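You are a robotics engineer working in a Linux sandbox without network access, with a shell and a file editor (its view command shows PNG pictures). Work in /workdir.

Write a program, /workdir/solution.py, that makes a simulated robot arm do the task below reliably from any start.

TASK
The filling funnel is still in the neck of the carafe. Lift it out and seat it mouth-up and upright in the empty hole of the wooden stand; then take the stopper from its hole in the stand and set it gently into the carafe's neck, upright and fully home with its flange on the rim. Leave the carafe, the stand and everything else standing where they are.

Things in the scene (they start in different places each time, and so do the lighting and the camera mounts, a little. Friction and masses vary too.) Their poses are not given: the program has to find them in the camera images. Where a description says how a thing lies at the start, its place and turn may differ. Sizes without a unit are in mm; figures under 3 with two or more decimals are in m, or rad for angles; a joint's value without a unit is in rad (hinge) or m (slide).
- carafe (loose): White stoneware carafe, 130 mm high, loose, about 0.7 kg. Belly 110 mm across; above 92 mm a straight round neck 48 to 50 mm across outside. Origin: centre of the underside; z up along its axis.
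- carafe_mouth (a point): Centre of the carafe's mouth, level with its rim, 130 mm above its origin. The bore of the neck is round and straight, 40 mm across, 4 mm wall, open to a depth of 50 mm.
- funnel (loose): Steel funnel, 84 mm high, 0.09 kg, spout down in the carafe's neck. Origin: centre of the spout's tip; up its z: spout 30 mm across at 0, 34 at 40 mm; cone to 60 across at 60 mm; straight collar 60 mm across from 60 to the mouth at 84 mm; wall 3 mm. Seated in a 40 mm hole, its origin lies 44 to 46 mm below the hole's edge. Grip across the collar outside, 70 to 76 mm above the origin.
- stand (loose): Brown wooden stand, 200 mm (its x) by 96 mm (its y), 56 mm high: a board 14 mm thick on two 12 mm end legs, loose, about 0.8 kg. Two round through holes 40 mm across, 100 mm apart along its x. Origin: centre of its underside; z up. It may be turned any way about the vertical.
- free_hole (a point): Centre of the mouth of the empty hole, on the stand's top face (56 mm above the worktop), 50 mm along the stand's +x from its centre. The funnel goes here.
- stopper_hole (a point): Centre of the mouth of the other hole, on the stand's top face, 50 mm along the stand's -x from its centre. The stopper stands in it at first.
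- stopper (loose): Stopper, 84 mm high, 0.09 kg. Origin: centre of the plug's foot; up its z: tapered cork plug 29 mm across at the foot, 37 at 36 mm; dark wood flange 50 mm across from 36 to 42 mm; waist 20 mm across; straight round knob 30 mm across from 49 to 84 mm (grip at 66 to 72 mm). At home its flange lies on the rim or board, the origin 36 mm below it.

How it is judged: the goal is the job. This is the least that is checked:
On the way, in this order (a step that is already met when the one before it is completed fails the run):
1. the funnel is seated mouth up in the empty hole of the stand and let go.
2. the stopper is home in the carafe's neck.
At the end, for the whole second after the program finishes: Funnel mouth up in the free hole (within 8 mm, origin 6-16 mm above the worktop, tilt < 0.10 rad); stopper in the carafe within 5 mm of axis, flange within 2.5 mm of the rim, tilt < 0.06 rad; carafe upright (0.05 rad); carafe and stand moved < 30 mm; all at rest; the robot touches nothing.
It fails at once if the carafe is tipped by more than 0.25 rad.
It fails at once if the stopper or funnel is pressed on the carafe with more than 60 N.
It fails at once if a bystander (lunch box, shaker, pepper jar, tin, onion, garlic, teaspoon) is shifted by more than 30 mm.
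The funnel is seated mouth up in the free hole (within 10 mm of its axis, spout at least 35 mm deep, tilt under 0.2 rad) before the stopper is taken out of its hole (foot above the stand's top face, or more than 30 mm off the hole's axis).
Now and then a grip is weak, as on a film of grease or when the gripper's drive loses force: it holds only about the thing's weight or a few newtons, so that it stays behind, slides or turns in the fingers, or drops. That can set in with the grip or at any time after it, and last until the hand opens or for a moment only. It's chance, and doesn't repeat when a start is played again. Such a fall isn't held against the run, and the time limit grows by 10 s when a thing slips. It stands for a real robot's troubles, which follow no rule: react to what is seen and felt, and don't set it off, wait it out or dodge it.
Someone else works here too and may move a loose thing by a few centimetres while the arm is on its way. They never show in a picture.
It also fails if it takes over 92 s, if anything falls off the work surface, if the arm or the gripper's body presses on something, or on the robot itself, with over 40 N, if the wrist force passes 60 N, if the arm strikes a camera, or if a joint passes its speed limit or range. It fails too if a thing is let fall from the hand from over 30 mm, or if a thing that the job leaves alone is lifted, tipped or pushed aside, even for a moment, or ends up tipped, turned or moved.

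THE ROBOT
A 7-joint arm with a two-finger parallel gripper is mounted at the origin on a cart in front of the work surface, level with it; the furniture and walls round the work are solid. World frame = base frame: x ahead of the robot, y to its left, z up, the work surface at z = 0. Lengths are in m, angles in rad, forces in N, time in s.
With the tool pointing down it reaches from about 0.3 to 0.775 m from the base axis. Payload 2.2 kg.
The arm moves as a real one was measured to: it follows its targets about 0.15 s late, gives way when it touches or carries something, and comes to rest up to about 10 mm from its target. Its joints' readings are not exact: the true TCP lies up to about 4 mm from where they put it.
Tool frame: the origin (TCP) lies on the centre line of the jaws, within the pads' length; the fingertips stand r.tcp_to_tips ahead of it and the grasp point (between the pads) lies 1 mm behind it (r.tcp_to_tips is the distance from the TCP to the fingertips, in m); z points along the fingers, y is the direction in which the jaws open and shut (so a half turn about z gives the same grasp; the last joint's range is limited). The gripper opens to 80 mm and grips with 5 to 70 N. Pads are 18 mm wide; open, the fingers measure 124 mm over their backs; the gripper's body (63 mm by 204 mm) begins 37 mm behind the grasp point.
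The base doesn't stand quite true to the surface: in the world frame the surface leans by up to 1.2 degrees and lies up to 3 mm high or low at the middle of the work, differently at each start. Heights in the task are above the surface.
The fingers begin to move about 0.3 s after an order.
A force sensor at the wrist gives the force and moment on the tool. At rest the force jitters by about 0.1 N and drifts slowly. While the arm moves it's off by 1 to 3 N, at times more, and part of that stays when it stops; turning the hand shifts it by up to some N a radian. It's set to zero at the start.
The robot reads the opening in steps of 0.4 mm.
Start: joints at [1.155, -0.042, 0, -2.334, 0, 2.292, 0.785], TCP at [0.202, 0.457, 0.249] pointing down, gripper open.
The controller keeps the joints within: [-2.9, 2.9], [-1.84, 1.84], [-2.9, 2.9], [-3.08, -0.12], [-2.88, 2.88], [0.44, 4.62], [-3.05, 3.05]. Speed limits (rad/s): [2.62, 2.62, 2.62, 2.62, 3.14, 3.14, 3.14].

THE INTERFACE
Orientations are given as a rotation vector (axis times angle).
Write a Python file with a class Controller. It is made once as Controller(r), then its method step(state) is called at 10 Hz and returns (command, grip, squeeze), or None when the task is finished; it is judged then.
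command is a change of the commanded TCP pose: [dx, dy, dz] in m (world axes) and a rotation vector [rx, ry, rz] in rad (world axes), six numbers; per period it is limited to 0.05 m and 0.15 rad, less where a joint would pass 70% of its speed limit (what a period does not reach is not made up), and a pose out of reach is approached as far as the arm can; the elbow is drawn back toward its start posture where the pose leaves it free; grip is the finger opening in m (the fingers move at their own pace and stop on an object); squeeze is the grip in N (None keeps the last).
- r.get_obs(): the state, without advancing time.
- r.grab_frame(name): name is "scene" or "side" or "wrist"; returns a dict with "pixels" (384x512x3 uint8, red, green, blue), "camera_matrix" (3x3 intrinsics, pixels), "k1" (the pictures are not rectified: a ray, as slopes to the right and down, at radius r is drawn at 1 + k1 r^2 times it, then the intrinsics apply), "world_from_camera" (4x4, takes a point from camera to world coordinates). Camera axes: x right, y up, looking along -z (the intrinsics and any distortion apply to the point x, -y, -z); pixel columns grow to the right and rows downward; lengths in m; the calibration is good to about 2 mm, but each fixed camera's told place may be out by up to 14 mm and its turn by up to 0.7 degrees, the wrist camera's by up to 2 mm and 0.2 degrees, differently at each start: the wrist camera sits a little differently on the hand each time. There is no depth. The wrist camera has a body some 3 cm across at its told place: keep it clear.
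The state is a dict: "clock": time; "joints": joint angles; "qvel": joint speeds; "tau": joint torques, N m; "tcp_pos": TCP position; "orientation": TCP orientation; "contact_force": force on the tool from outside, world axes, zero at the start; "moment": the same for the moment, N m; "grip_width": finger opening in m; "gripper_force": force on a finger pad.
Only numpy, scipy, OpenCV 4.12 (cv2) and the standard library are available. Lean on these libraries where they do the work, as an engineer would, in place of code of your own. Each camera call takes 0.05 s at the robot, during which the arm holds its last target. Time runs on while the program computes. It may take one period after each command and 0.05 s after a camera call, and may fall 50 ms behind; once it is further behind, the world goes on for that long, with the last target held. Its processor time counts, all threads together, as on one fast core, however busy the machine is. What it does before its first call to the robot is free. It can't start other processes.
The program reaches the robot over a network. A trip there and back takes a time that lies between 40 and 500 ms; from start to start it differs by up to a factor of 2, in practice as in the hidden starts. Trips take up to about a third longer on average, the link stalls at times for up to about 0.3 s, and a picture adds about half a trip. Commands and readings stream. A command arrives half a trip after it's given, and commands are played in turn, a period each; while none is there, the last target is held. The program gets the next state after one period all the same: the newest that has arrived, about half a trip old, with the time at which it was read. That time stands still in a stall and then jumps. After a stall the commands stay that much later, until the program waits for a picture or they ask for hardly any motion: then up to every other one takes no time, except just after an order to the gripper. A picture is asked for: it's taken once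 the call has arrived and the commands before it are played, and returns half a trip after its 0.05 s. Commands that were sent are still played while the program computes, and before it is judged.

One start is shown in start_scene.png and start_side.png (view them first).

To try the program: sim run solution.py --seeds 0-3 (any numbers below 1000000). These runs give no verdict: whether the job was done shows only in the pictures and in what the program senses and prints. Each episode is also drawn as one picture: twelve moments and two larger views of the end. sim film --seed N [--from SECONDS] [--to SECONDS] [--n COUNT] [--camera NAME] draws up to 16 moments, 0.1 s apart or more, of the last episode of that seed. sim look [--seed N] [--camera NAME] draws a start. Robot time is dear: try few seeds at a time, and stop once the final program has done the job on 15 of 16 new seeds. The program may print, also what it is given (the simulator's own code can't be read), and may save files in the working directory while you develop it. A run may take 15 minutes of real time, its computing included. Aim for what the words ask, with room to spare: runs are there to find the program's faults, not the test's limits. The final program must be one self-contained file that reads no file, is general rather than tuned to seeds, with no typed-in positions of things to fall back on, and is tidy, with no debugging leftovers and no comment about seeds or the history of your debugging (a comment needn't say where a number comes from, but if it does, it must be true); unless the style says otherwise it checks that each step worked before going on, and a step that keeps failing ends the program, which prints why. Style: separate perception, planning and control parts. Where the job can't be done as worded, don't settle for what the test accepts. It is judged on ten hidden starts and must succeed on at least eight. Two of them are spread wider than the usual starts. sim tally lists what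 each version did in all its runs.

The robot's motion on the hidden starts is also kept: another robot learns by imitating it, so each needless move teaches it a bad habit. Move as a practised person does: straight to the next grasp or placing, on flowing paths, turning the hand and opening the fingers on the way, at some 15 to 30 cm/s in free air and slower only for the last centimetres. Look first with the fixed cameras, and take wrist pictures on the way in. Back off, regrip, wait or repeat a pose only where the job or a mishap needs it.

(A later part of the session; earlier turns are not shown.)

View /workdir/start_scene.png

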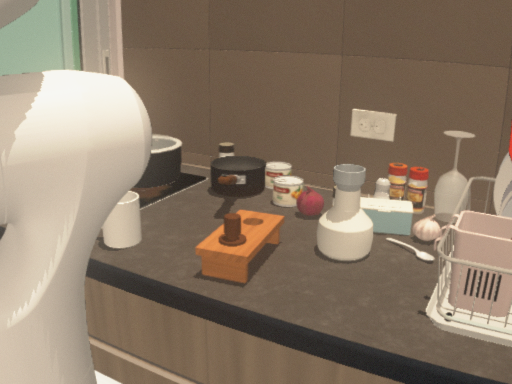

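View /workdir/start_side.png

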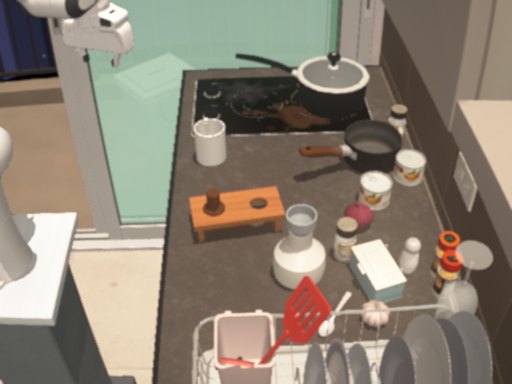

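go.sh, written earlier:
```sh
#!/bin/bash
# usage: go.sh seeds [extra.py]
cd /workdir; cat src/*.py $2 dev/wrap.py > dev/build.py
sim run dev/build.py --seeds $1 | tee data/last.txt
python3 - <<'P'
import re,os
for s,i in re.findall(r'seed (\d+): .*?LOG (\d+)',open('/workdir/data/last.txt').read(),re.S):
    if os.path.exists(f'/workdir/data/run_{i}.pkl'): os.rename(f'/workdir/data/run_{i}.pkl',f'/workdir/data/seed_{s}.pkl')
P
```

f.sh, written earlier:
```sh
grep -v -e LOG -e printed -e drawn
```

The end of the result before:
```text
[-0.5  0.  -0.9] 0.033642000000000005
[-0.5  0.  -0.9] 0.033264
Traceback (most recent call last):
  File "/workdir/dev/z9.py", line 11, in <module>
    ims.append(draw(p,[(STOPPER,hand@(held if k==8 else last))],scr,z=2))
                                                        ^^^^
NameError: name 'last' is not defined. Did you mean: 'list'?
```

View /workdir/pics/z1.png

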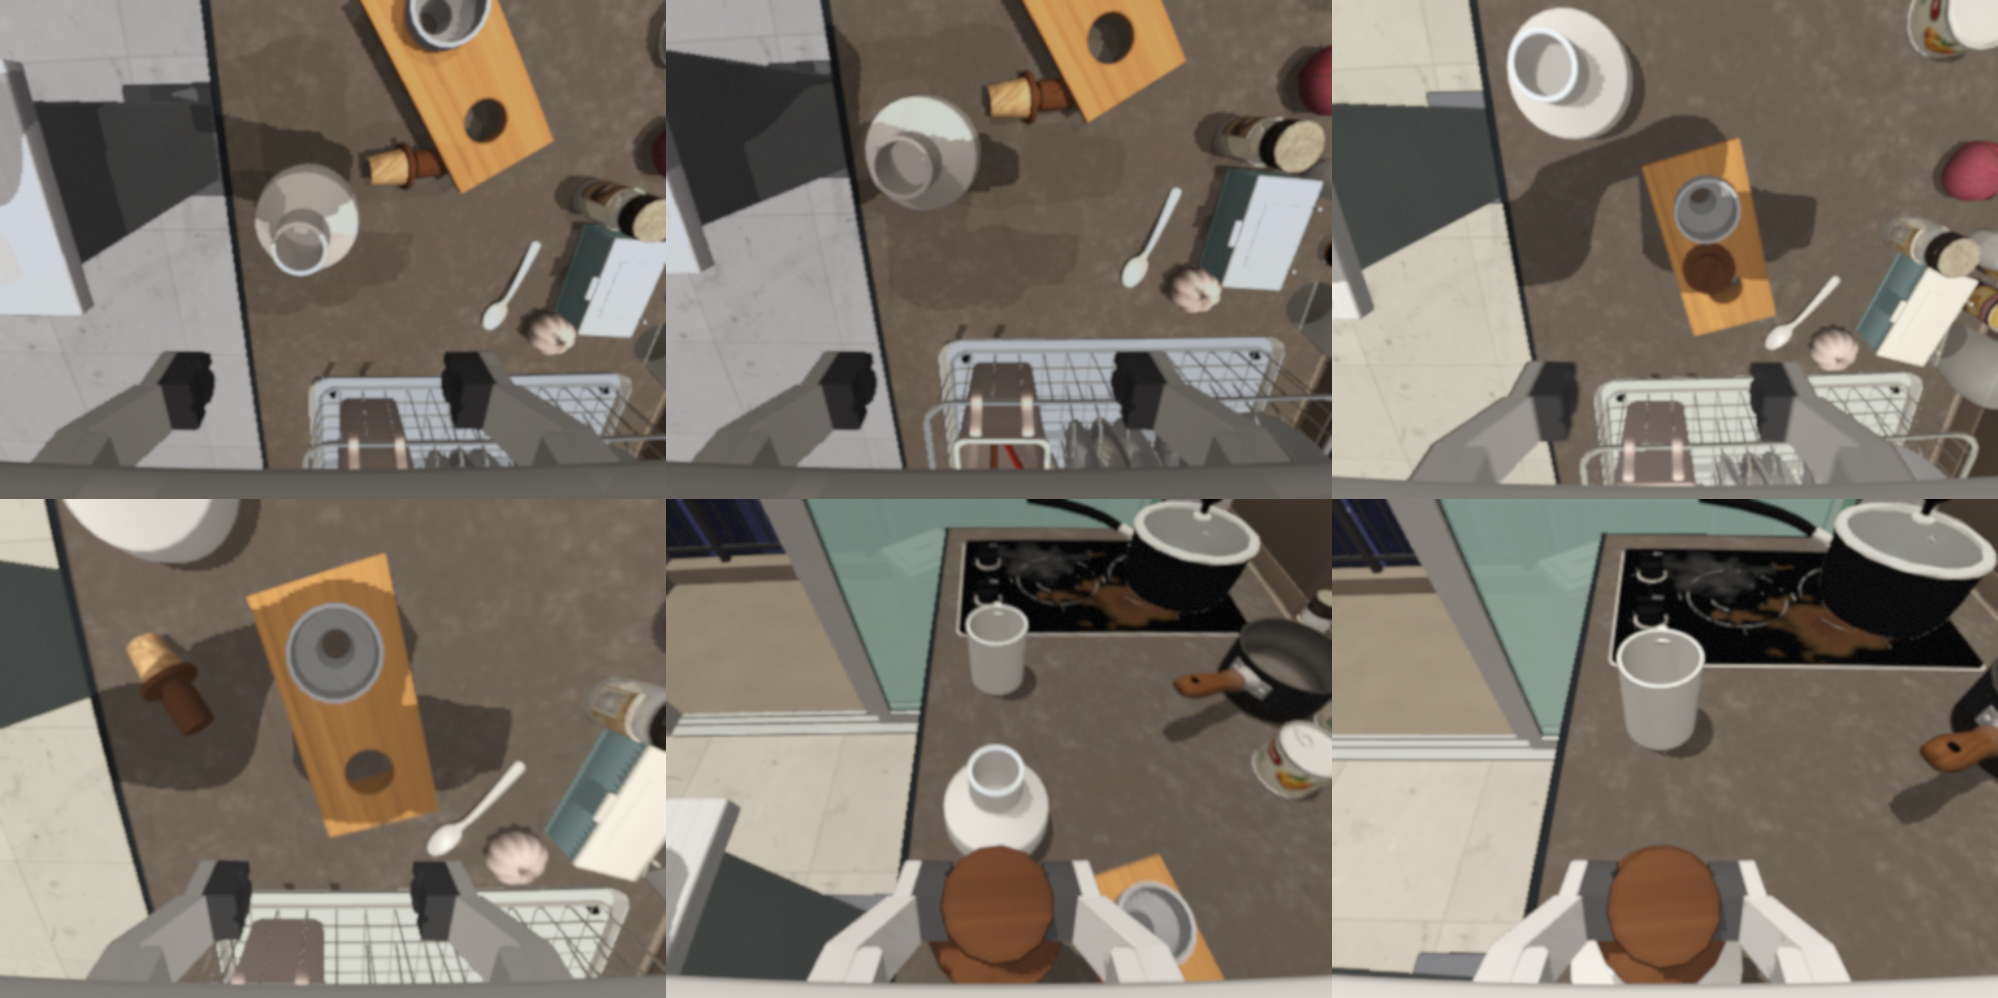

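```bash
cd /workdir && PYTHONPATH=dev python3 - <<'E'
from ed import edit
s=open('src/c_find.py').read()
a=s.index('def locate_held');b=s.index('def sideways_mount')
s=s[:a]+'''def locate_held(picture, shape, hand, opening, held):
    """Pose in the tool frame of the part between the fingers; held, the last known one, if it is not seen."""
    fingers = placed(hand_model(opening), hand)
    axes, model = hand[:3, :3], [(shape, held)]
    swing = np.array([0, 1, 0])               # the part may turn between the pads,
    cant = np.cross(swing, held[:3, 2])       # or be caught crooked between them

    def search(turns, span, sigma):
        shifts = level_shifts(span, 1.2 * MM)[:, [0, 2, 1]] @ axes.T
        found = best_of(match(picture, model, hand @ pose(turn=turn), shifts, fingers) for turn in turns)
        return refine(picture, model, found.pose, sigma, fingers, axes)

    fit = search([np.zeros(3)], 4 * MM, GRIPPED)
    if fit.support < SURE:
        fit = best_of([fit, search(np.outer(np.linspace(-0.15, 0.15, 5), swing), 22 * MM, GRIPPED)])
    if fit.support < SEEN:
        turns = [*np.outer(np.linspace(-1.4, 1.4, 29), swing), *np.outer(np.linspace(-0.4, 0.4, 9), cant)]
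        fit = best_of([fit, search(turns, 22 * MM, LOOSE)])
    return inverse(hand) @ fit.pose @ held if fit.support > SEEN else held


'''+s[b:]
s=s.replace("LOOSE = np","GRIPPED = np.array([3 * MM, 1 * MM, 4 * MM, 0.015, 0.08, 0])           # a part in the fingers, in tool axes\nLOOSE = np")
open('src/c_find.py','w').write(s)
s=open('src/e_plan.py').read()
a=s.index('def crowding');b=s.index('def yaw_cost')
s=s[:a]+'''def overhang(hand, scene):
    """Cost of a low or leaning hand and wrist being over ground where something tall may stand."""
    points = carry(hand, np.vstack([BODY_PROBES[::3], level_shifts(0.14, 0.035) - 0.21 * UP]))
    ground = points * [1, 1, 0] + (scene.poses[BOARD][2, 3] + 0.01) * UP
    at_risk = np.maximum(ramp(hand[2, 2], -0.98, -0.85), ramp(points[:, 2], 0.1, 0.07))
    beyond_cart = np.hypot(ground[:, 0], ground[:, 1]) > 0.42
    return 6 * (at_risk * beyond_cart * scene.doubt(ground)).mean()


def crowding(hand, opening, scene, ignored=()):
    """Cost of the hand's nearness, at this pose, to the known things, the clutter and what was felt."""
    body_gap, finger_gap = clearances(hand, opening, scene, ignored)
    body, fingers = carry(hand, BODY_PROBES), carry(hand, finger_probes(opening, 8 * MM))
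    exposure = 1.5 + 10 * ramp(body[:, 2], 0.11, 0.06)  # low down there is more to hit
    clutter = (exposure * scene.doubt(body)).mean() + 4 * scene.doubt(fingers).mean() + overhang(hand, scene)
    felt = sum(ramp(abs(hand[:3, 1] @ side), 0.5, 0.95) for place, side in scene.bumps
               if np.linalg.norm((place - hand[:3, 3])[:2]) < 15 * MM)
    return 2 * ramp(body_gap, 15 * MM, 0) + ramp(finger_gap, 6 * MM, 0) + clutter + felt


'''+s[b:]
s=s.replace("open_spots(scene, 8)","open_spots(scene, 12)")
open('src/e_plan.py','w').write(s)
edit('dev/z.py',("'lean %.2f'%seating_lean(held),q,","'lean %.2f'%seating_lean(held),'over %.2f'%overhang(h,sc),carry(h,-.21*UP)*1e3,"),("hand_angles(h).round(2).tolist(),q,","hand_angles(h).round(2).tolist(),'over %.2f'%overhang(h,sc),carry(h,-.21*UP)*1e3,"),("('c27',4,THE_FUNNEL)","('c27',4,THE_FUNNEL),('d26',6,THE_STOPPER),('d28',6,THE_STOPPER)"),
("print('   no grasp');break","print('   no grasp',len(grasp_choices(part,sc,h)));break"),
("    h=now;clear=0\n","    h=now;clear=0\n    if s=='b24':print('hit pose',[overhang(hand_pose((570,y,40)*np.array(MM),1.57,-.8),sc) for y in (-170,-130,-80,-30,30)])\n"))
E
cat > dev/z9.py <<'E'
from lib import *
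d=pickle.load(open('data/drops/d26.pkl','rb'));sh=pose((d['err'],0,0));ims=[]
for k in (8,9):
    n,f,o=d['pics'][k];p=Picture({**f,'world_from_camera':f['world_from_camera']@sh});hand=p.pose@inverse(d['mount']@sh)
    held=pose((.035,0,.058),(0,np.pi+.513,0));t=time.time()
    H=locate_held(p,STOPPER,hand,o['grip_width'],held);print(H[:3,3]*1e3,H[:3,2].round(2).tolist(),time.time()-t)
    ims.append(draw(p,[(STOPPER,hand@H)],placed(hand_model(o['grip_width']),hand),z=2))
cv2.imwrite('pics/z1.png',np.hstack(ims))
E
python3 dev/z9.py; python3 dev/z.py
```

View /workdir/pics/z1.png

```text
[ 31.2 -21.   56.1] [-0.4, 0.31, -0.86] 0.270463228225708
[ 32.5 -20.3  55. ] [-0.42, 0.3, -0.86] 0.27588772773742676
a22 True
   [571.2  68.9  14.8] [-0.96, -0.14, 0.24] 0.24s
   grasp 0.074 [-3.0, 0.35, 0.4, 0.0] lean 0.98 over 0.04 [416.3 114.8 215.7] 0.38s
   rest [660.  -20.   -1.7] [0.0, 0.0, 1.0] [1.05, -0.98, 0.0] over 0.06 [ 573.4 -170.   189.3] 0.30s
   grasp 0.074 [1.12, 0.0, 0.0, 0.0] lean 0.00 over 0.00 [660.  -20.  281.3] 0.05s
   seat [1.57, 0.0, -0.0]
a21 True
   [605.8  95.4  20.6] [0.72, -0.65, 0.24] 0.50s
   grasp 0.074 [2.41, -0.35, -0.2, 0.0] lean 0.97 over 0.06 [736.   24.2 231.6] 0.36s
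   rest [450.  100.    2.8] [0.0, 0.0, 1.0] [1.05, 0.97, -0.0] over 0.11 [536.5 249.8 194.2] 0.19s
   grasp 0.074 [1.12, 0.0, 0.0, 0.0] lean 0.00 over 0.00 [450.  100.  285.8] 0.05s
   seat [1.57, 0.0, -0.0]
a20 True
   [634.1 -58.6  21.5] [0.98, -0.2, -0.07] 1.12s
   grasp 0.016 [2.94, 0.35, -0.2, -0.6] lean 2.00 over 0.00 [626.5  16.1 212.8] 0.29s
   rest [690.   82.   24.6] [-0.0, -1.0, 0.0] [1.57, 0.42, -0.0] over 0.03 [690.  152.1 215. ] 0.16s
   grasp 0.069 [1.57, -0.6, 0.0, 0.0] lean 0.97 over 0.02 [ 690.  -105.   197.1] 0.53s
   rest [690.   40.    0.1] [0.0, 0.0, 1.0] [1.57, 0.97, -0.0] over 0.02 [690.  212.5 187.1] 0.21s
   grasp 0.069 [1.57, 0.0, 0.0, 0.0] lean 0.00 over 0.00 [690.   40.  278.1] 0.05s
   seat [1.57, 0.01, -0.01]
a23 True
   [502.3  99.   29.8] [-0.94, 0.29, -0.16] 0.34s
   no grasp 2
b24 True
   [526.9 106.5  17.6] [-0.93, -0.27, 0.26] 0.39s
hit pose [np.float64(1.5525854078389831), np.float64(0.8531183802475363), np.float64(0.4541125913797799), np.float64(0.2997439917871508), np.float64(0.05084745762711865)]
   grasp 0.016 [0.29, 0.0, 0.2, 0.18] lean 1.30 over 0.00 [493.4 137.5 226.9] 0.22s
   rest [ 650.4 -145.3   17.8] [-0.49, 0.84, 0.24] [-1.05, -0.02, 0.0] over 0.07 [ 640.3 -127.8  230.6] 0.20s
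   grasp 0.074 [2.09, 0.8, 0.0, 0.0] lean 0.53 over 0.00 [539.5  46.7 181.4] 0.55s
   seat [1.57, -0.53, -0.0]
b25 True
   [485.8  67.2  21.6] [-0.57, 0.82, 0.0] 1.42s
   grasp 0.016 [2.18, -0.35, 0.0, 0.0] lean 1.92 over 0.00 [517.5  21.4 218. ] 0.26s
   rest [660.   28.   29.5] [0.0, 1.0, 0.0] [1.57, -0.35, 0.0] over 0.00 [660.  -26.8 226.2] 0.22s
   grasp 0.069 [1.57, 0.6, 0.0, 0.0] lean 0.97 over 0.00 [660. 215. 202.] 0.54s
   rest [630. 100.   5.] [0.0, 0.0, 1.0] [1.57, -0.97, 0.0] over 0.00 [630.  -72.5 192.1] 0.28s
   grasp 0.069 [1.57, 0.0, 0.0, 0.0] lean 0.00 over 0.00 [630. 100. 283.] 0.05s
   seat [1.57, -0.0, 0.02]
b26 True
   [602.9 -48.7 135.5] [-0.01, -0.05, -1.0] 0.91s
   grasp 0.016 [1.57, 0.85, 0.0, 0.0] lean 2.34 over 0.00 [602.8 107.6 257.4] 0.05s
   rest [ 450.  -152.    25.6] [0.0, 1.0, 0.0] [1.57, -0.77, -0.01] over 0.76 [ 448.3 -281.2  175.9] 0.19s
   grasp 0.016 [1.57, 0.0, 0.0, 0.0] lean 1.57 over 0.00 [ 450.  -136.   234.6] 0.55s
   rest [ 450.  -152.    25.6] [0.0, 1.0, 0.0] [1.57, 0.0, -0.0] over 0.00 [ 450.  -136.   234.6] 0.23s
   grasp 0.016 [1.57, 0.0, 0.0, 0.0] lean 1.57 over 0.00 [ 450.  -136.   234.6] 0.56s
   rest [ 450.  -152.    25.6] [0.0, 1.0, 0.0] [1.57, 0.0, -0.0] over 0.00 [ 450.  -136.   234.6] 0.24s
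   grasp 0.016 [1.57, 0.0, 0.0, 0.0] lean 1.57 over 0.00 [ 450.  -136.   234.6] 0.54s
   rest [ 450.  -152.    25.6] [0.0, 1.0, 0.0] [1.57, 0.0, -0.0] over 0.00 [ 450.  -136.   234.6] 0.23s
b27 False
c24 True
   [537.3  38.8  25.3] [0.98, 0.05, -0.2] 1.15s
   grasp 0.016 [0.05, 0.0, 0.0, 0.6] lean 1.77 over 0.00 [552.9  39.7 231.1] 0.20s
   rest [ 609.  -146.4   24.8] [0.5, 0.87, 0.0] [1.05, -0.2, 0.0] over 0.06 [ 596.2 -168.6  229.7] 0.27s
   grasp 0.069 [1.05, 0.6, 0.0, 0.0] lean 0.97 over 0.26 [702.5  15.6 197.3] 0.53s
   rest [ 510.  -170.     0.3] [0.0, 0.0, 1.0] [3.14, -0.97, 0.0] over 0.63 [ 682.5 -170.   187.4] 0.27s
   grasp 0.069 [2.62, 0.0, 0.0, 0.0] lean 0.00 over 0.00 [ 510.  -170.   278.3] 0.05s
   seat [1.57, -0.01, -0.01]
c25 True
   [535.1  52.3  20. ] [0.28, 0.93, 0.22] 0.25s
   grasp 0.016 [1.28, 0.0, 0.0, 0.0] lean 1.35 over 0.00 [539.6  67.3 232.5] 0.34s
   rest [660.   -0.7  14.8] [0.0, 0.97, 0.24] [1.57, -0.02, 0.0] over 0.00 [660.   10.3 227.6] 0.23s
   grasp 0.074 [1.57, 0.8, 0.0, 0.0] lean 0.53 over 0.00 [660.  221.  178.3] 0.57s
   seat [1.57, -0.52, 0.0]
c26 True
   [440.9   5.   10. ] [0.55, -0.8, 0.25] 0.35s
   grasp 0.069 [2.17, -0.35, 0.4, 0.0] lean 0.97 over 0.16 [ 465.5 -149.9  210.6] 0.29s
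   rest [ 450.  -110.    -1.1] [0.0, 0.0, 1.0] [1.57, 0.97, 0.0] over 0.00 [450.   62.  186.6] 1.08s
   grasp 0.069 [1.57, 0.0, 0.0, 0.0] lean 0.00 over 0.00 [ 450.  -110.   276.9] 0.05s
   seat [1.57, 0.01, 0.0]
c27 True
   [684.   45.6  20.5] [0.88, 0.38, 0.28] 0.52s
   grasp 0.074 [0.41, 0.35, -0.4, 0.18] lean 0.94 over 0.22 [775.5 170.4 224.9] 0.89s
   rest [510.  -20.    2.6] [0.0, 0.0, 1.0] [1.05, -0.94, 0.0] over 0.16 [ 425.9 -165.7  200.6] 1.54s
   grasp 0.074 [1.12, 0.0, 0.0, 0.0] lean 0.00 over 0.00 [510.  -20.  285.6] 0.05s
   seat [1.12, -0.0, -0.0]
d26 True
   [ 448.9 -230.7   11.6] [0.56, 0.79, 0.27] 1.18s
   grasp 0.069 [4.1, -0.8, -0.2, -0.3] lean 0.50 over 0.00 [594.7 -69.2 173.7] 0.47s
   seat [0.78, 0.51, -0.0]
d28 True
   [577.2  54.3  26.3] [0.97, 0.14, -0.17] 1.21s
   no grasp 0
```

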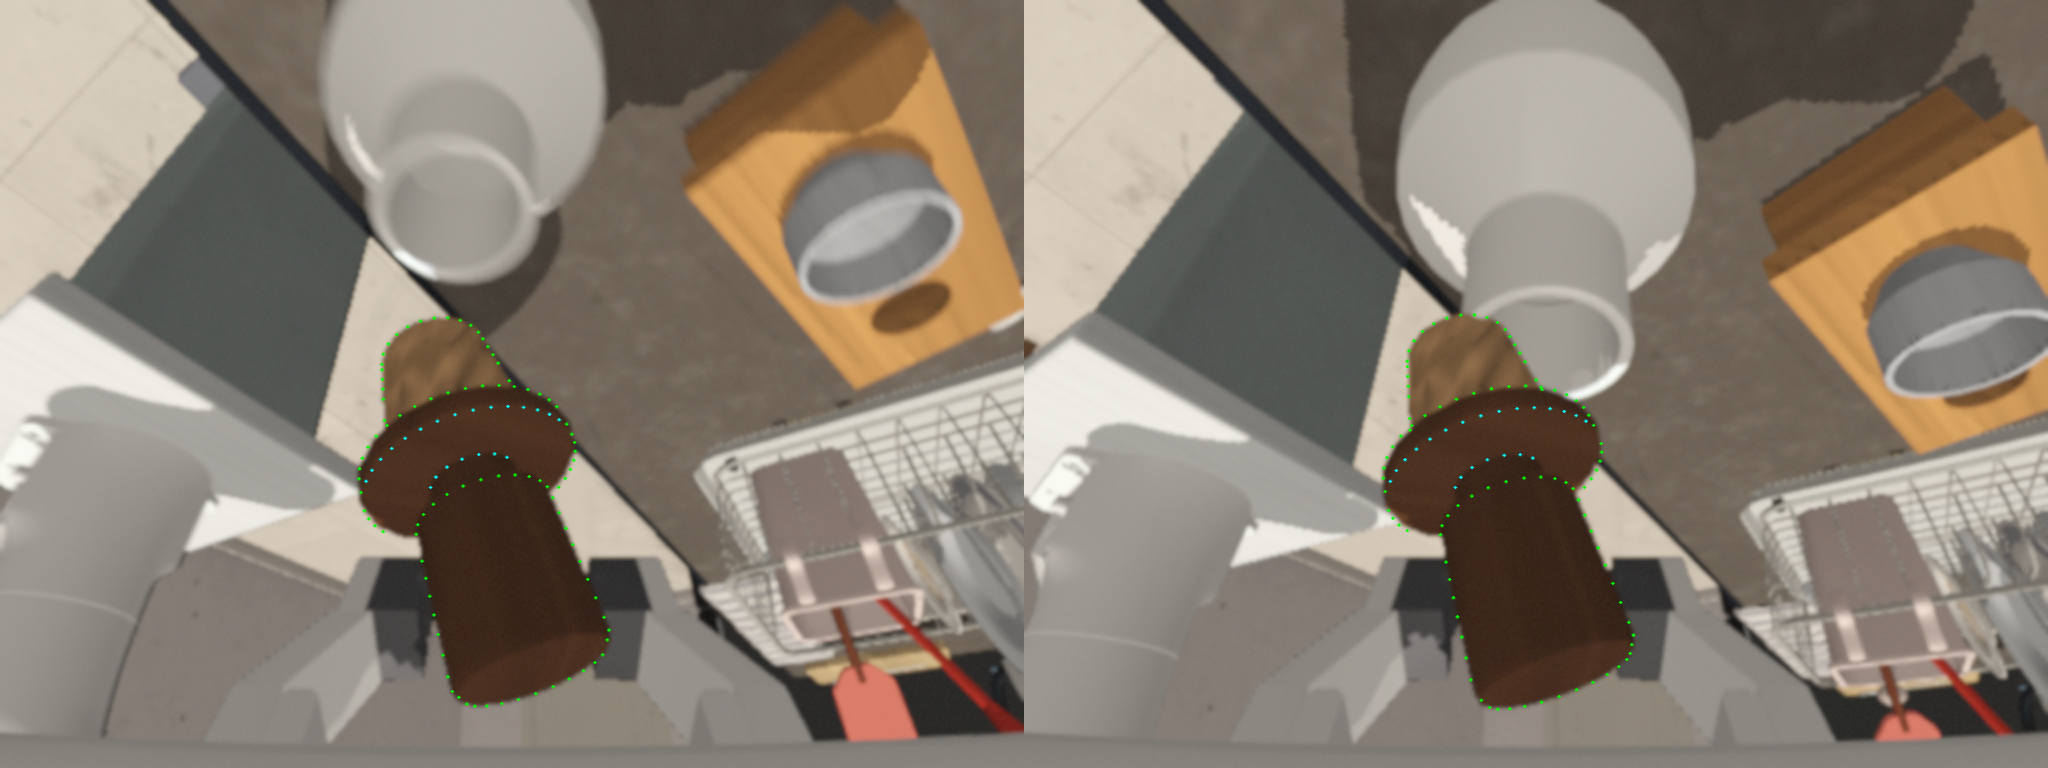

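```bash
cd /workdir && PYTHONPATH=dev python3 - <<'E'
from ed import edit
edit('src/e_plan.py',
("# roll turns the hand about that axis, and skew leaves it to the closing fingers to swing the part square.","# roll turns the hand about that axis, and skew turns it about the vertical, so that the part is held crooked."),
('''once the fingers have centred and squared it."""
    point = carry(T, grasp.hold.height * UP)
    held = inverse(hand) @ pose(point, grasp.skew * UP) @ pose(-point) @ T
''','''once the fingers have centred it."""
    held = inverse(hand) @ T
'''),
('''    return [Grasp(hold, heading + np.pi * (side < 0), side * lean, roll, part.skew * skew)
            for hold, side, lean, roll, skew in product((part.hold, FOOT), (-1, 1), (-0.7, -0.35, 0, 0.35, 0.6, 0.8, 1),
                                                        (0, -0.2, 0.2, -0.4, 0.4), (0, -0.5, 0.5, -1, 1))]
''','''    leans, rolls, skews = (-0.7, -0.35, 0, 0.35, 0.6, 0.8, 1), (0, -0.2, 0.2, -0.4, 0.4), (0, -0.25, 0.25, -0.5, 0.5)
    return [Grasp(hold, heading + np.pi * (side < 0), side * lean, roll, skew)
            for hold, side, lean, roll, skew in product((part.hold, FOOT), (-1, 1), leans, rolls, skews)
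            if hold is FOOT or abs(skew) < 0.3]
'''),
("    return 6 * (at_risk","    return 10 * (at_risk"),
("        if socket or crowded < 2.5:","        if socket or crowded < 2 * CRAMPED:"),
("+ 2 * abs(grasp.skew)","+ 3 * abs(grasp.skew)"),
("MOST_LEAN = 1.1         # rad\n","MOST_LEAN = 1.1         # rad\nCRAMPED = 1.0           # crowding beyond which a hand pose is avoided if there is a choice\n"),
('''            cost = sum(crowding(*hand, scene) for hand in hands) + yaw_cost(goal, present)
            options.append((cost, rest, goal, regrasp))
''','''            crowded = [crowding(*hand, scene) for hand in hands]
            if max(crowded) < CRAMPED:
                options.append((sum(crowded) + yaw_cost(goal, present), rest, goal, regrasp))
'''),
('''        if has_room(hand, opening, scene):
            costs[yaw] = crowding(hand, opening, scene) + yaw_cost(hand, present)
''','''        crowded = crowding(hand, opening, scene)
        if has_room(hand, opening, scene) and not (leaning and crowded > CRAMPED):
            costs[yaw] = crowded + yaw_cost(hand, present)
'''),
("reach_grid(0.03)","reach_grid(0.045)"),("open_spots(scene, 12)","open_spots(scene, 16)"))
edit('src/a_geom.py',
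("    skew: float         # how far off square the fingers may then close on it\n",""),
("(0.245,), 0.35)","(0.245,))"),("(0.0, 0.27, -0.23), 0.6)","(0.0, 0.27, -0.23))"))
edit('src/f_ctrl.py',
("        return abs(self.width - width) < 5 * MM\n","        return self.width > width - 5 * MM\n"),
('''    def close_on(self, width):
        """Shut the fingers; returns whether they have a firm grip on something that wide."""
        self.opening = 0.0
        yield from self.wait(lambda: self.width < width + 5 * MM, 1.6)
''','''    def close_on(self, width, most):
        """Shut the fingers; returns whether they have a firm grip on something that wide, or up to most."""
        self.opening = 0.0
        yield from self.wait(lambda: self.width < most, 1.6)
'''),
("lambda: self.grips_firmly() or self.width < width - 6 * MM, 0.5)","lambda: self.grips_firmly() or not self.holds(width), 0.6)"),
("        return self.holds(width) and self.grips_firmly()\n","        return self.holds(width) and self.width < most and self.grips_firmly()\n"),
('''        self.opening = width + RELEASE_GAP
''','''        width = min(max(width, self.width), 0.075)
        self.opening = min(width + RELEASE_GAP, 0.08)
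'''))
edit('src/g_task.py',("arm.close_on(hold.width)","arm.close_on(hold.width, hold.width + 5 * MM + 0.03 * abs(choice.skew))"))
E
python3 dev/z.py
```

```text
a22 True
   [571.2  68.9  14.8] [-0.96, -0.14, 0.24] 0.23s
   grasp 0.074 [-3.0, 0.35, 0.4, 0.0] lean 0.98 over 0.07 [416.3 114.8 215.7] 0.28s
   rest [660.   -5.   -1.7] [0.0, 0.0, 1.0] [1.05, -0.98, 0.0] over 0.10 [ 573.4 -155.   189.3] 0.35s
   grasp 0.074 [1.12, 0.0, 0.0, 0.0] lean 0.00 over 0.00 [660.   -5.  281.3] 0.05s
   seat [1.57, 0.0, -0.0]
a21 True
   [605.8  95.4  20.6] [0.72, -0.65, 0.24] 0.50s
   grasp 0.074 [2.41, -0.35, -0.2, 0.0] lean 0.97 over 0.09 [736.   24.2 231.6] 0.26s
   rest [525.   -5.    2.8] [0.0, 0.0, 1.0] [1.57, 0.97, 0.0] over 0.00 [525.  167.9 194.2] 0.27s
   grasp 0.074 [1.57, 0.0, 0.0, 0.0] lean 0.00 over 0.00 [525.   -5.  285.8] 0.05s
   seat [1.57, 0.0, -0.0]
a20 True
   [634.1 -58.6  21.5] [0.98, -0.2, -0.07] 1.12s
   grasp 0.016 [-0.2, -0.35, -0.2, -0.5] lean 1.86 over 0.00 [618.9  13.4 212.8] 0.19s
   no rest [] [ 0.3  0.8 -0.4 -1.9 -0.3  2.8  1.8] [649.9 -62.1  19.3]
a23 True
   [502.3  99.   29.8] [-0.94, 0.29, -0.16] 0.36s
   no grasp 0
b24 True
   [526.9 106.5  17.6] [-0.93, -0.27, 0.26] 0.40s
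hit pose [np.float64(2.587642346398305), np.float64(1.421863967079227), np.float64(0.7568543189662997), np.float64(0.49957331964525126), np.float64(0.0847457627118644)]
   grasp 0.016 [0.29, 0.0, 0.2, 0.25] lean 1.26 over 0.00 [490.8 136.  226.9] 0.19s
   rest [ 660.  -135.7   17.8] [0.0, 0.97, 0.24] [-1.29, -0.04, -0.12] over 0.26 [ 680.9 -105.4  229.1] 0.36s
   grasp 0.074 [4.71, -0.8, 0.2, 0.0] lean 0.53 over 0.01 [680.8  86.5 179.3] 0.41s
   seat [1.05, 0.52, -0.0]
b25 True
   [485.8  67.2  21.6] [-0.57, 0.82, 0.0] 1.32s
   grasp 0.016 [2.18, -0.35, 0.0, 0.0] lean 1.92 over 0.00 [517.5  21.4 218. ] 0.20s
   rest [660.   -2.   29.5] [0.0, 1.0, 0.0] [1.57, -0.35, 0.0] over 0.00 [660.  -56.8 226.2] 0.23s
   grasp 0.069 [1.57, 0.6, 0.0, 0.0] lean 0.97 over 0.00 [660. 185. 202.] 0.42s
   rest [660. 130.   5.] [0.0, 0.0, 1.0] [1.57, -0.97, 0.0] over 0.00 [660.  -42.5 192.1] 0.32s
   grasp 0.069 [1.57, 0.0, 0.0, 0.0] lean 0.00 over 0.00 [660. 130. 283.] 0.05s
   seat [1.57, -0.0, 0.02]
b26 True
   [602.9 -48.7 135.5] [-0.01, -0.05, -1.0] 0.86s
   grasp 0.016 [1.57, 0.85, 0.0, 0.0] lean 2.34 over 0.00 [602.8 107.6 257.4] 0.05s
   no rest [] [ 0.3  0.6 -0.2 -1.9 -0.9  2.1 -0. ] [602.8 -50.2 118.8]
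b27 False
c24 True
   [537.3  38.8  25.3] [0.98, 0.05, -0.2] 1.15s
   grasp 0.016 [0.05, 0.0, 0.0, 0.5] lean 1.77 over 0.00 [552.9  39.7 231.1] 0.17s
   no rest [] [ 0.1  0.6 -0.  -2.2  0.   2.7  0.3] [552.9  39.7  21.1]
c25 True
   [535.1  52.3  20. ] [0.28, 0.93, 0.22] 0.23s
   grasp 0.016 [1.28, 0.0, 0.0, 0.0] lean 1.35 over 0.00 [539.6  67.3 232.5] 0.27s
   rest [660.   -0.7  14.8] [0.0, 0.97, 0.24] [1.57, -0.02, 0.0] over 0.00 [660.   10.3 227.6] 0.24s
   grasp 0.074 [1.57, 0.8, 0.0, 0.0] lean 0.53 over 0.00 [660.  221.  178.3] 0.46s
   seat [1.57, -0.52, 0.0]
c26 True
   [440.9   5.   10. ] [0.55, -0.8, 0.25] 0.32s
   grasp 0.069 [2.17, -0.35, 0.4, 0.0] lean 0.97 over 0.27 [ 465.5 -149.9  210.6] 0.21s
   rest [435.  -95.   -1.1] [0.0, 0.0, 1.0] [1.57, 0.97, 0.0] over 0.00 [435.   77.  186.6] 0.66s
   grasp 0.069 [1.57, 0.0, 0.0, 0.0] lean 0.00 over 0.00 [435.  -95.  276.9] 0.05s
   seat [1.57, 0.01, 0.0]
c27 True
   [684.   45.6  20.5] [0.88, 0.38, 0.28] 0.49s
   grasp 0.074 [0.41, 0.0, 0.0, 0.0] lean 1.29 over 0.00 [749.   74.1 250.3] 0.45s
   rest [ 480.  -180.7   17.2] [0.0, 0.97, 0.24] [1.57, 0.04, 0.0] over 0.00 [ 480.  -100.5  244. ] 0.24s
   grasp 0.074 [1.57, 0.8, 0.0, 0.0] lean 0.53 over 0.00 [480.   41.  180.7] 0.42s
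   seat [1.57, -0.53, -0.0]
d26 True
   [ 448.9 -230.7   11.6] [0.56, 0.79, 0.27] 1.08s
   grasp 0.069 [0.95, 0.35, 0.0, 0.0] lean 0.95 over 0.03 [ 528.8 -118.1  226.4] 0.35s
   rest [615.  175.    2.2] [0.0, 0.0, 1.0] [2.09, -0.95, -0.0] over 0.00 [700.   27.8 192.8] 0.21s
   grasp 0.069 [2.02, 0.0, 0.0, 0.0] lean 0.00 over 0.00 [615.  175.  280.2] 0.05s
   seat [1.57, 0.01, 0.0]
d28 True
   [577.2  54.3  26.3] [0.97, 0.14, -0.17] 1.11s
   no grasp 0
```

```bash
cd /workdir && PYTHONPATH=dev python3 - <<'E'
from ed import edit
edit('src/e_plan.py',
('''    hand = hand_pose((0, 0, 0), yaw, np.arctan2(-held[0, 2], -held[2, 2]))
''','''    seat_lean = np.arctan2(seat[:2, 2] @ (np.cos(yaw), np.sin(yaw)), seat[2, 2])
    hand = hand_pose((0, 0, 0), yaw, np.arctan2(-held[0, 2], -held[2, 2]) + seat_lean)
'''))
E
python3 dev/z.py | grep -A6 -e a20 -e c24 -e b24; dev/go.sh 24,29,34,35 dev/drop.py | sh dev/f.sh | grep -v -e 'locate_part   0.[0-4]' -e 'fallen 0.[0-4]' -e relocate; sim tally | tail -2
```

```text
a20 True
   [634.1 -58.6  21.5] [0.98, -0.2, -0.07] 1.11s
   grasp 0.016 [-0.2, -0.35, -0.2, -0.5] lean 1.86 over 0.00 [618.9  13.4 212.8] 0.18s
   rest [705.   -2.   24.6] [0.0, 1.0, 0.0] [1.08, -0.33, -0.0] over 0.00 [673.5 -45.2 222.5] 0.19s
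   grasp 0.069 [1.57, 0.6, 0.0, 0.0] lean 0.97 over 0.09 [705.  185.  197.1] 0.42s
   rest [660.   40.    0.1] [0.0, 0.0, 1.0] [2.09, -0.97, -0.0] over 0.11 [ 746.2 -109.4  187.1] 0.24s
   grasp 0.069 [1.72, 0.0, 0.0, 0.0] lean 0.00 over 0.00 [660.   40.  278.1] 0.05s
--
b24 True
   [526.9 106.5  17.6] [-0.93, -0.27, 0.26] 0.37s
hit pose [np.float64(2.587642346398305), np.float64(1.421863967079227), np.float64(0.7568543189662997), np.float64(0.49957331964525126), np.float64(0.0847457627118644)]
   grasp 0.016 [0.29, 0.0, 0.2, 0.25] lean 1.26 over 0.00 [490.8 136.  226.9] 0.17s
   rest [700.7 -95.   17.8] [-0.97, 0.0, 0.24] [0.22, -0.09, 0.06] over 0.25 [ 670.5 -110.5  229.6] 0.28s
   grasp 0.074 [6.28, -0.6, 0.0, 0.0] lean 0.73 over 0.00 [510.9 -95.  208.2] 0.41s
   rest [ 570.  -140.     3.2] [0.0, 0.0, 1.0] [1.57, 0.73, -0.0] over 0.00 [570.   -1.3 233.6] 0.23s
--
c24 True
   [537.3  38.8  25.3] [0.98, 0.05, -0.2] 1.07s
   grasp 0.016 [0.05, 0.0, 0.0, 0.5] lean 1.77 over 0.00 [552.9  39.7 231.1] 0.16s
   rest [ 594.  -176.4   24.8] [0.5, 0.87, 0.0] [1.54, -0.23, 0.0] over 0.12 [ 600.4 -209.7  228.5] 0.21s
   grasp 0.069 [1.05, 0.6, 0.0, 0.0] lean 0.97 over 0.42 [687.5 -14.4 197.3] 0.41s
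   rest [ 525.  -140.     0.3] [0.0, 0.0, 1.0] [2.62, -0.97, 0.0] over 0.48 [ 674.4 -226.2  187.4] 0.32s
   grasp 0.069 [2.62, 0.0, 0.0, 0.0] lean 0.00 over 0.00 [ 525.  -140.   278.3] 0.05s
seed 24: ran (11.95 s, 1.08 s of it while the program computed)
  peaks (forces smoothed over 0.04 s; joint_speed as a share of its limit): {'wrist_N': 3.39, 'joint_speed': 0.28}
          locate_part   0.89 [473. -11.  82.] d [0.1 0.5 0.2] ax [-0.01 -0.02  1.  ]
      4.9 descend arrived end [-0.2 -0.4  6.2] worst in last 35mm 1.4 F [ 0.2 -0.4 -0.5] yaw/lean [1.57 0.  ]
    INJECT 0.06 0.039766359078444675
      7.3 s: the funnel has dropped
          fallen 0.55 [516.  93.  10.] [-0.12 -0.96  0.26]
    Stopped: there is no room or reach for the hand at the funnel.
seed 29: ran (71.74 s, 7.2 s of it while the program computed)
  peaks (forces smoothed over 0.04 s; joint_speed as a share of its limit): {'wrist_N': 6.43, 'joint_speed': 0.53}
          locate_part   0.92 [522. 186.  84.] d [-0.  -0.1  0.3] ax [-0.    0.02  1.  ]
      4.0 descend arrived end [-0.2 -0.9  3.8] worst in last 35mm 1.8 F [-0.4  0.4 -0.1] yaw/lean [1.57 0.  ]
          held  [-1. -0. 68.] [ 1.  -0.1 -1.7] [ 0.02 -0.   -1.  ]
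      8.7 descend touched end [ 0.3 -0.1  4.4] worst in last 35mm 2.0 F [-2.7  0.8  3. ] yaw/lean [ 1.57 -0.01]
          locate_part   0.71 [591. -79.  17.] d [ 0.2 -1.6  0.6] ax [-0.01  0.02  1.  ]
          locate_part   0.83 [606.  22.  25.] d [-0.1  0.1 -0.2] ax [-0.    0.01  1.  ]
     12.3 descend arrived end [ 0.6  0.8 -0.4] worst in last 35mm 3.4 F [-0.7  0.4 -0.3] yaw/lean [1.57 0.  ]
    INJECT 0.03 0.11206546969846509
     15.1 s: the stopper has dropped
          locate_part   0.65 [520. 187.  82.] d [-0.3 -0.2 -8.5] ax [ 0. -0.  1.]
          fallen 0.73 [574. 113.  30.] [ 0.62  0.76 -0.2 ]
          locate_part   0.62 [571. 116.  36.] d [-3.3  3.4  5.7] ax [ 0.61  0.75 -0.26]
          fallen 0.61 [571. 116.  36.] [ 0.61  0.75 -0.26]
     22.1 descend arrived end [-0.8  0.   4.5] worst in last 35mm 0.4 F [-0.5 -1.8 -0.5] yaw/lean [0.63 0.6 ]
     22.8 s: setting the stopper down to take it afresh
     28.8 descend touched end [0.3 0.4 8.5] worst in last 35mm 1.7 F [-1.1  0.7  1.1] yaw/lean [1.84 0.33]
          fallen 0.72 [445. -84.  38.] [-0.37  0.89 -0.28]
     32.2 s: the stopper does not lie as expected
          locate_part   0.91 [444. -83.  38.] d [-1.3  0.3  0. ] ax [-0.36  0.89 -0.26]
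     36.4 descend arrived end [-1.1  0.2  3.3] worst in last 35mm 0.9 F [-1.7  0.4 -0.7] yaw/lean [1.96 0.35]
     37.1 s: setting the stopper down to take it afresh
     42.0 descend touched end [-0.   1.7  8. ] worst in last 35mm 1.7 F [-1.4 -0.1  2.3] yaw/lean [1.56 0.08]
          locate_part   0.50 [434.   7.  31.] d [-0.6  8.8  1.6] ax [ 0.03  0.99 -0.15]
          fallen 0.65 [434.   7.  36.] [ 0.04  0.96 -0.27]
     45.4 s: the stopper does not lie as expected
          locate_part   0.84 [435.   8.  36.] d [ 1.   0.7 -0.2] ax [ 0.03  0.96 -0.27]
     50.2 descend arrived end [-0.6 -0.2  2.8] worst in last 35mm 0.6 F [-0.6  0.1  0.1] yaw/lean [1.54 0.  ]
     50.9 s: setting the stopper down to take it afresh
     55.5 descend touched end [-0.1  0.5  8.9] worst in last 35mm 1.3 F [-0.7  0.6  1.7] yaw/lean [ 1.57 -0.27]
          locate_part   0.52 [434. -39.  32.] d [-0.9  7.7  2.2] ax [ 0.01  0.99 -0.14]
          fallen 0.65 [435. -39.  37.] [-0.    0.96 -0.27]
     59.1 s: the stopper does not lie as expected
          locate_part   0.81 [435. -38.  38.] d [0.7 1.3 0.4] ax [-0.    0.96 -0.27]
     64.3 descend arrived end [-0.6  0.3  2.8] worst in last 35mm 0.7 F [-0.5  0.9 -0.2] yaw/lean [1.57 0.  ]
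     65.0 s: setting the stopper down to take it afresh
     69.7 descend touched end [-0.1  0.2  8.4] worst in last 35mm 1.3 F [-0.9  0.9  2.2] yaw/lean [ 1.56 -0.28]
    Stopped: the stopper is not seated after 8 attempts.
seed 34: ran (21.89 s, 1.81 s of it while the program computed)
  peaks (forces smoothed over 0.04 s; joint_speed as a share of its limit): {'wrist_N': 4.85, 'joint_speed': 0.29}
          locate_part   0.88 [666. 162.  83.] d [-0.1  0.   0. ] ax [ 0. -0.  1.]
      4.6 descend arrived end [-1.   0.5  2.6] worst in last 35mm 2.0 F [-0.5  0.4 -0.5] yaw/lean [1.57 0.  ]
          held  [ 1. -0. 69.] [ 0.3  0.2 -0.8] [-0.01 -0.   -1.  ]
     10.1 descend touched end [ 0.1 -0.9  2.1] worst in last 35mm 2.0 F [-1.5 -0.4  2.7] yaw/lean [1.57 0.  ]
          locate_part   0.82 [ 619. -138.   10.] d [-0.1  0.  -0.4] ax [-0.01 -0.    1.  ]
          locate_part   0.87 [661. -47.  19.] d [-0.  -0.1 -0.3] ax [-0. -0.  1.]
     13.8 descend arrived end [-0.1  1.2 -1.8] worst in last 35mm 2.9 F [ 0.1 -0.3  0.2] yaw/lean [1.57 0.  ]
    INJECT 0.03 0.1334032313395573
     16.9 s: the stopper has dropped
          fallen 0.66 [688.  25.  24.] [ 0.91 -0.36 -0.19]
          fallen 0.55 [810. 295.  26.] [-0.97 -0.06 -0.25]
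          fallen 0.53 [704. 257.  21.] [0.9  0.36 0.24]
    Stopped: there is no room or reach for the hand at the stopper.
seed 35: ran (46.23 s, 1.74 s of it while the program computed)
  peaks (forces smoothed over 0.04 s; joint_speed as a share of its limit): {'wrist_N': 5.19, 'joint_speed': 0.52}
          locate_part   0.81 [ 629. -181.   82.] d [ 0.  -0.   0.1] ax [ 0.   -0.01  1.  ]
      6.0 descend arrived end [-1.   1.1 -2.5] worst in last 35mm 3.8 F [0.1 0.  0.1] yaw/lean [1.57 0.  ]
    INJECT 0.06 0.06258277333447566
      8.4 s: the funnel has dropped
          fallen 0.77 [620. -54.  12.] [-0.41  0.88  0.24]
          locate_part   0.74 [623. -53.  13.] d [2.7 0.6 0.2] ax [-0.42  0.87  0.26]
     14.8 descend arrived end [-0.5 -0.3  4.5] worst in last 35mm 0.6 F [ 0.2  0.6 -0.3] yaw/lean [2.02 0.  ]
     15.7 s: setting the funnel down to take it afresh
     22.8 descend touched end [0.1 0.3 6.9] worst in last 35mm 1.5 F [-1.1  0.6  4.2] yaw/lean [-0.51  0.02]
          locate_part   0.72 [400. -27.  16.] d [ 0.1  2.2 -1.4] ax [ 0.83 -0.51  0.24]
     28.0 descend arrived end [0.1 0.3 3.1] worst in last 35mm 2.5 F [ 0.1 -1.6 -1.3] yaw/lean [-0.55  0.8 ]
          held  [-40.   0.  61.] [-1.1  0.5 -0.4] [ 0.51 -0.01 -0.86]
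     35.0 descend touched end [ 0.1 -0.5  0.3] worst in last 35mm 1.7 F [-1.5 -1.6  1.6] yaw/lean [ 1.04 -0.53]
          locate_part   0.87 [643. 149.  11.] d [-0.  -0.6 -1.3] ax [ 0.01 -0.    1.  ]
          locate_part   0.91 [564.  89.  21.] d [-0.1 -0.1 -0.1] ax [ 0.   -0.01  1.  ]
     38.6 descend arrived end [-0.2  1.2 -1.4] worst in last 35mm 2.7 F [ 0.1 -0.5 -0.3] yaw/lean [1.12 0.  ]
          held  [-1. -1. 68.] [-0.5 -0.2  1.2] [-0.01  0.01 -1.  ]
     43.4 descend touched end [-0.7  0.6  6.3] worst in last 35mm 1.8 F [-0.2  0.1  1.4] yaw/lean [1.57 0.  ]
          locate_part   0.82 [ 628. -181.   91.] d [-0.1  1.   0.6] ax [ 0.   -0.02  1.  ]
     44.8 s: done: the funnel is in the stand and the stopper is in the carafe
4 run
version 14, dev/build.py: 4 runs, on seeds 24,29,34-35; peak wrist force 6 N, highest fall 128 mm, largest shift of a thing to be left alone 3 mm
The program as it stands hasn't run.
```

```bash
cd /workdir && for s in 29 35; do cp data/seed_$s.pkl data/drops/e$s.pkl; done; PYTHONPATH=dev python3 - <<'E'
from ed import edit
s=open('src/e_plan.py').read()
a=s.index('def open_spots');b=s.index('def lookouts')
s=s[:a]+'''def open_spots(scene, count):
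    """(place, cost) of the places in easy reach with the most bare worktop around them in all pictures."""
    spots = reach_grid(0.045).reshape(-1, 3) + scene.poses[BOARD][2, 3] * UP
    around = spots[:, None] + level_shifts(0.09, 0.03) + 0.01 * UP
    doubt = scene.doubt(around.reshape(-1, 3), np.mean).reshape(len(spots), -1).mean(1)
    gap = np.min([shape.distance(carry(inverse(T), spots + 0.03 * UP)) for shape, T in scene.bodies()], axis=0)
    costs = (8 * doubt + ramp(gap, 0.1, 0.04) + 100 * (gap < 0.055) + np.linalg.norm(spots - scene.middle(), axis=1)
             + 3 * ramp(np.hypot(*spots.T[:2]), 0.68, 0.77))
    return [(spots[i], costs[i]) for i in np.argsort(costs)[:count]]


def resting_approaches(part, hold, held, scene, present):
    """Ways of setting the held part down in the open for a better grasp, best first; the choice is its pose.

    It is stood upright if the grasp allows that, and laid on its side otherwise.
    """
    upright, options = can_stand(part, hold, held), []
    for (spot, cost), heading in product(open_spots(scene, 16), ALL_YAWS[::2]):
        rest = resting_pose(part.shape, spot, np.pi / 2 if upright else part.slopes[0], heading)
        regrasp = grasp_pose(rest, Grasp(part.hold, heading + np.pi, 0.0 if upright else -0.8))
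        for yaw in [heading + np.pi] if upright else [heading + np.pi, heading]:
            goal = seating_pose(held, rest, yaw)
            hands = (goal, hold.opening), (regrasp, part.hold.opening)
            if tilt(goal) > np.pi - MOST_LEAN - 0.05 and all(has_room(*hand, scene) for hand in hands):
                crowded = [crowding(*hand, scene) for hand in hands]
                turning = yaw_cost(goal, present) + yaw_cost(regrasp, goal)
                if max(crowded) < CRAMPED:
                    options.append((cost + sum(crowded) + turning / 2, rest, goal, regrasp))
    for _, rest, goal, regrasp in sorted(options, key=lambda option: option[0]):
        path = plan_transit(present, raised(goal, 0.05), 0.17, CARRY_HEIGHT, 0.19)
        sequel = plan_descent(path[-1], goal, 0.0) + plan_transit(goal, regrasp, 0.16, CARRY_HEIGHT, 0.17)
        yield Approach(rest, path, sequel)


'''+s[b:]
open('src/e_plan.py','w').write(s)
edit('dev/z.py',("('d28',6,THE_STOPPER)","('d28',6,THE_STOPPER),('e29',6,THE_STOPPER),('e35',4,THE_FUNNEL)"),
("T=w.choice;sc.put","T=w.choice\n        if part is THE_STOPPER and is_lying(T):T=resting_pose(STOPPER,np.r_[carry(T,STOPPER.centre)[:2],sc.poses[BOARD][2,3]],-.27,np.arctan2(T[1,2],T[0,2]))\n        sc.put"))
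E
python3 dev/z.py | cut -c1-150
```

```text
a22 True
   [571.2  68.9  14.8] [-0.96, -0.14, 0.24] 0.23s
   grasp 0.074 [-3.0, 0.35, 0.4, 0.0] lean 0.98 over 0.07 [416.3 114.8 215.7] 0.28s
   rest [660.   -5.   -1.7] [0.0, 0.0, 1.0] [1.05, -0.98, 0.0] over 0.10 [ 573.4 -155.   189.3] 0.44s
   grasp 0.074 [1.12, 0.0, 0.0, 0.0] lean 0.00 over 0.00 [660.   -5.  281.3] 0.05s
   seat [1.57, 0.0, -0.0]
a21 True
   [605.8  95.4  20.6] [0.72, -0.65, 0.24] 0.47s
   grasp 0.074 [2.41, -0.35, -0.2, 0.0] lean 0.97 over 0.09 [736.   24.2 231.6] 0.24s
   rest [480.   85.    2.8] [0.0, 0.0, 1.0] [2.09, 0.97, -0.0] over 0.81 [393.5 234.8 194.2] 0.33s
   grasp 0.074 [2.02, 0.0, 0.0, 0.0] lean 0.00 over 0.00 [480.   85.  285.8] 0.05s
   seat [1.57, 0.0, -0.0]
a20 True
   [634.1 -58.6  21.5] [0.98, -0.2, -0.07] 1.09s
   grasp 0.016 [-0.2, -0.35, -0.2, -0.5] lean 1.86 over 0.00 [618.9  13.4 212.8] 0.18s
   rest [745.5  85.   36.2] [-0.96, 0.0, -0.27] [2.65, -0.33, -0.0] over 0.15 [790.2  53.5 222.5] 0.45s
   grasp 0.069 [3.14, 0.0, 0.0, 0.0] lean 1.84 over 0.00 [679.   85.  226.8] 0.44s
   rest [705.   -0.5  36.2] [0.0, 0.96, -0.27] [1.57, -0.27, -0.0] over 0.01 [705.   11.3 226. ] 0.39s
   grasp 0.016 [1.57, 0.0, 0.0, 0.0] lean 1.84 over 0.00 [705.   14.9 240.9] 0.44s
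   no rest [(None, 'v6', 1.6), (None, 'v6', 1.6), (None, 'v3', 0.0), (None, 'v2', 3.1), (None, 'v0', 2.6), (None, 'v6', 2.1), (None, 'v6', 1.6), (None
a23 True
   [502.3  99.   29.8] [-0.94, 0.29, -0.16] 0.34s
   no grasp 0
b24 True
   [526.9 106.5  17.6] [-0.93, -0.27, 0.26] 0.38s
hit pose [np.float64(2.587642346398305), np.float64(1.421863967079227), np.float64(0.7568543189662997), np.float64(0.49957331964525126), np.float64(0.
   grasp 0.016 [0.29, 0.0, 0.2, 0.25] lean 1.26 over 0.00 [490.8 136.  226.9] 0.18s
   rest [680.4 -14.7  17.8] [-0.49, -0.84, 0.24] [1.27, -0.09, 0.06] over 0.03 [678.6 -48.7 229.6] 0.57s
   grasp 0.074 [1.05, -0.8, 0.0, 0.0] lean 0.53 over 0.63 [ 569.5 -206.7  181.4] 0.37s
   seat [1.05, 0.52, -0.0]
b25 True
   [485.8  67.2  21.6] [-0.57, 0.82, 0.0] 1.34s
   grasp 0.016 [2.18, -0.35, 0.0, 0.0] lean 1.92 over 0.00 [517.5  21.4 218. ] 0.20s
   no rest [(None, 'v6', 1.6), (None, 'v4', 3.7), ('v6', 'v6', -2.1), ('v6', 'v6', -2.1), (None, 'v6', 1.0), (None, 'v6', 1.0), (None, 'v6', 1.0), (No
b26 True
   [602.9 -48.7 135.5] [-0.01, -0.05, -1.0] 0.81s
   grasp 0.016 [1.57, 0.85, 0.0, 0.0] lean 2.34 over 0.00 [602.8 107.6 257.4] 0.04s
   rest [470.1 -74.8  37.2] [-0.83, -0.48, -0.27] [3.66, -0.77, 0.0] over 0.00 [583.7 -10.1 175.9] 0.48s
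   grasp 0.016 [-2.62, -0.35, 0.0, 0.0] lean 2.19 over 0.00 [518.8 -46.6 229.3] 0.43s
   rest [470.1 -74.8  37.2] [-0.83, -0.48, -0.27] [3.67, -0.62, 0.0] over 0.00 [562.7 -21.3 195.7] 0.30s
   grasp 0.016 [-2.62, -0.35, 0.0, 0.0] lean 2.19 over 0.00 [518.8 -46.6 229.3] 0.43s
   rest [470.1 -74.8  37.2] [-0.83, -0.48, -0.27] [3.67, -0.62, 0.0] over 0.00 [562.7 -21.3 195.7] 0.30s
   grasp 0.016 [-2.62, -0.35, 0.0, 0.0] lean 2.19 over 0.00 [518.8 -46.6 229.3] 0.42s
   rest [470.1 -74.8  37.2] [-0.83, -0.48, -0.27] [3.67, -0.62, 0.0] over 0.00 [562.7 -21.3 195.7] 0.29s
b27 False
c24 True
   [537.3  38.8  25.3] [0.98, 0.05, -0.2] 1.07s
   grasp 0.016 [0.05, 0.0, 0.0, 0.5] lean 1.77 over 0.00 [552.9  39.7 231.1] 0.17s
   rest [ 439.5 -140.    36.4] [0.96, 0.0, -0.27] [0.49, -0.23, -0.0] over 0.03 [ 412.4 -162.2  228.5] 0.29s
   grasp 0.016 [0.0, 0.0, 0.2, 0.0] lean 1.84 over 0.00 [ 453.9 -180.   237.3] 0.26s
   rest [695.1 -74.8  36.4] [-0.83, -0.48, -0.27] [3.67, -0.27, 0.0] over 0.25 [730.8 -54.1 226.3] 0.36s
   grasp 0.069 [-2.62, 0.0, 0.2, 0.0] lean 1.84 over 0.04 [618.4 -72.8 223.2] 0.40s
   no rest [(None, 'v4', 3.1), (None, 'v0', 2.1), (None, 'v6', 1.6), (None, 'v4', 3.1), (None, 'v4', 2.6), (None, 'v6', 1.0), (None, 'v6', 1.6), (None
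c25 True
   [535.1  52.3  20. ] [0.28, 0.93, 0.22] 0.23s
   grasp 0.016 [1.28, 0.0, 0.0, 0.0] lean 1.35 over 0.00 [539.6  67.3 232.5] 0.26s
   rest [740.3  60.4  14.8] [-0.84, -0.49, 0.24] [3.67, -0.02, 0.0] over 0.00 [730.7  54.9 227.6] 0.67s
   grasp 0.074 [0.52, -0.8, 0.0, 0.0] lean 0.53 over 0.00 [548.3 -50.5 178.3] 0.43s
   seat [1.57, 0.53, 0.0]
c26 True
   [440.9   5.   10. ] [0.55, -0.8, 0.25] 0.31s
   grasp 0.069 [2.17, -0.35, 0.4, 0.0] lean 0.97 over 0.27 [ 465.5 -149.9  210.6] 0.21s
   rest [435.  -95.   -1.1] [0.0, 0.0, 1.0] [1.57, 0.97, -0.0] over 0.00 [435.   77.  186.6] 1.15s
   grasp 0.069 [1.57, 0.0, 0.0, 0.0] lean 0.00 over 0.00 [435.  -95.  276.9] 0.05s
   seat [1.57, 0.01, 0.0]
c27 True
   [684.   45.6  20.5] [0.88, 0.38, 0.28] 0.48s
   grasp 0.074 [0.41, 0.0, 0.0, 0.0] lean 1.29 over 0.00 [749.   74.1 250.3] 0.45s
   rest [439.3 -95.   17.2] [0.97, 0.0, 0.24] [0.0, 0.04, -0.0] over 0.00 [519.5 -95.  244. ] 1.03s
   grasp 0.016 [0.0, 0.6, 0.0, 0.0] lean 0.73 over 0.00 [572.8 -95.  193.6] 0.41s
   rest [439.3 -95.   17.2] [0.97, 0.0, 0.24] [0.0, 0.6, -0.0] over 0.00 [572.8 -95.  193.6] 0.49s
   grasp 0.016 [0.0, 0.6, 0.0, 0.0] lean 0.73 over 0.00 [572.8 -95.  193.6] 0.39s
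   rest [439.3 -95.   17.2] [0.97, 0.0, 0.24] [0.0, 0.6, -0.0] over 0.00 [572.8 -95.  193.6] 0.48s
   grasp 0.016 [0.0, 0.6, 0.0, 0.0] lean 0.73 over 0.00 [572.8 -95.  193.6] 0.38s
   rest [439.3 -95.   17.2] [0.97, 0.0, 0.24] [0.0, 0.6, -0.0] over 0.00 [572.8 -95.  193.6] 0.48s
d26 True
   [ 448.9 -230.7   11.6] [0.56, 0.79, 0.27] 1.08s
   grasp 0.069 [0.95, 0.35, 0.0, 0.0] lean 0.95 over 0.03 [ 528.8 -118.1  226.4] 0.34s
   rest [660.  175.    2.2] [0.0, 0.0, 1.0] [1.57, -0.95, -0.0] over 0.00 [660.    5.  192.8] 0.34s
   grasp 0.069 [1.57, 0.0, 0.0, 0.0] lean 0.00 over 0.00 [660.  175.  280.2] 0.05s
   seat [1.57, 0.01, 0.0]
d28 True
   [577.2  54.3  26.3] [0.97, 0.14, -0.17] 1.08s
   no grasp 0
e29 True
   [558.3 101.2  77.3] [0.03, -0.12, -0.99] 1.09s
   grasp 0.016 [0.0, 0.85, 0.0, 0.0] lean 2.26 over 0.05 [715.8  99.2 199.3] 0.04s
   no rest [('v3', 'v3', -0.4), (None, 'v4', 2.7)] [ 0.2  1.  -0.  -1.2  0.1  1.4  0.9] [558.   99.2  60.7]
e35 True
   [619.9 -53.9  12.5] [-0.41, 0.88, 0.24] 0.23s
   grasp 0.016 [2.01, 0.0, 0.0, 0.0] lean 1.33 over 0.00 [613.3 -39.8 225.3] 0.23s
   no rest [(None, 'v4', 2.6), (None, 'v4', 3.1), (None, 'v2', 2.1), (None, 'v4', 2.6), (None, 'v6', 1.0), ('lim6', 'lim6', 3.7), (None, 'v4', 2.6), (
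```

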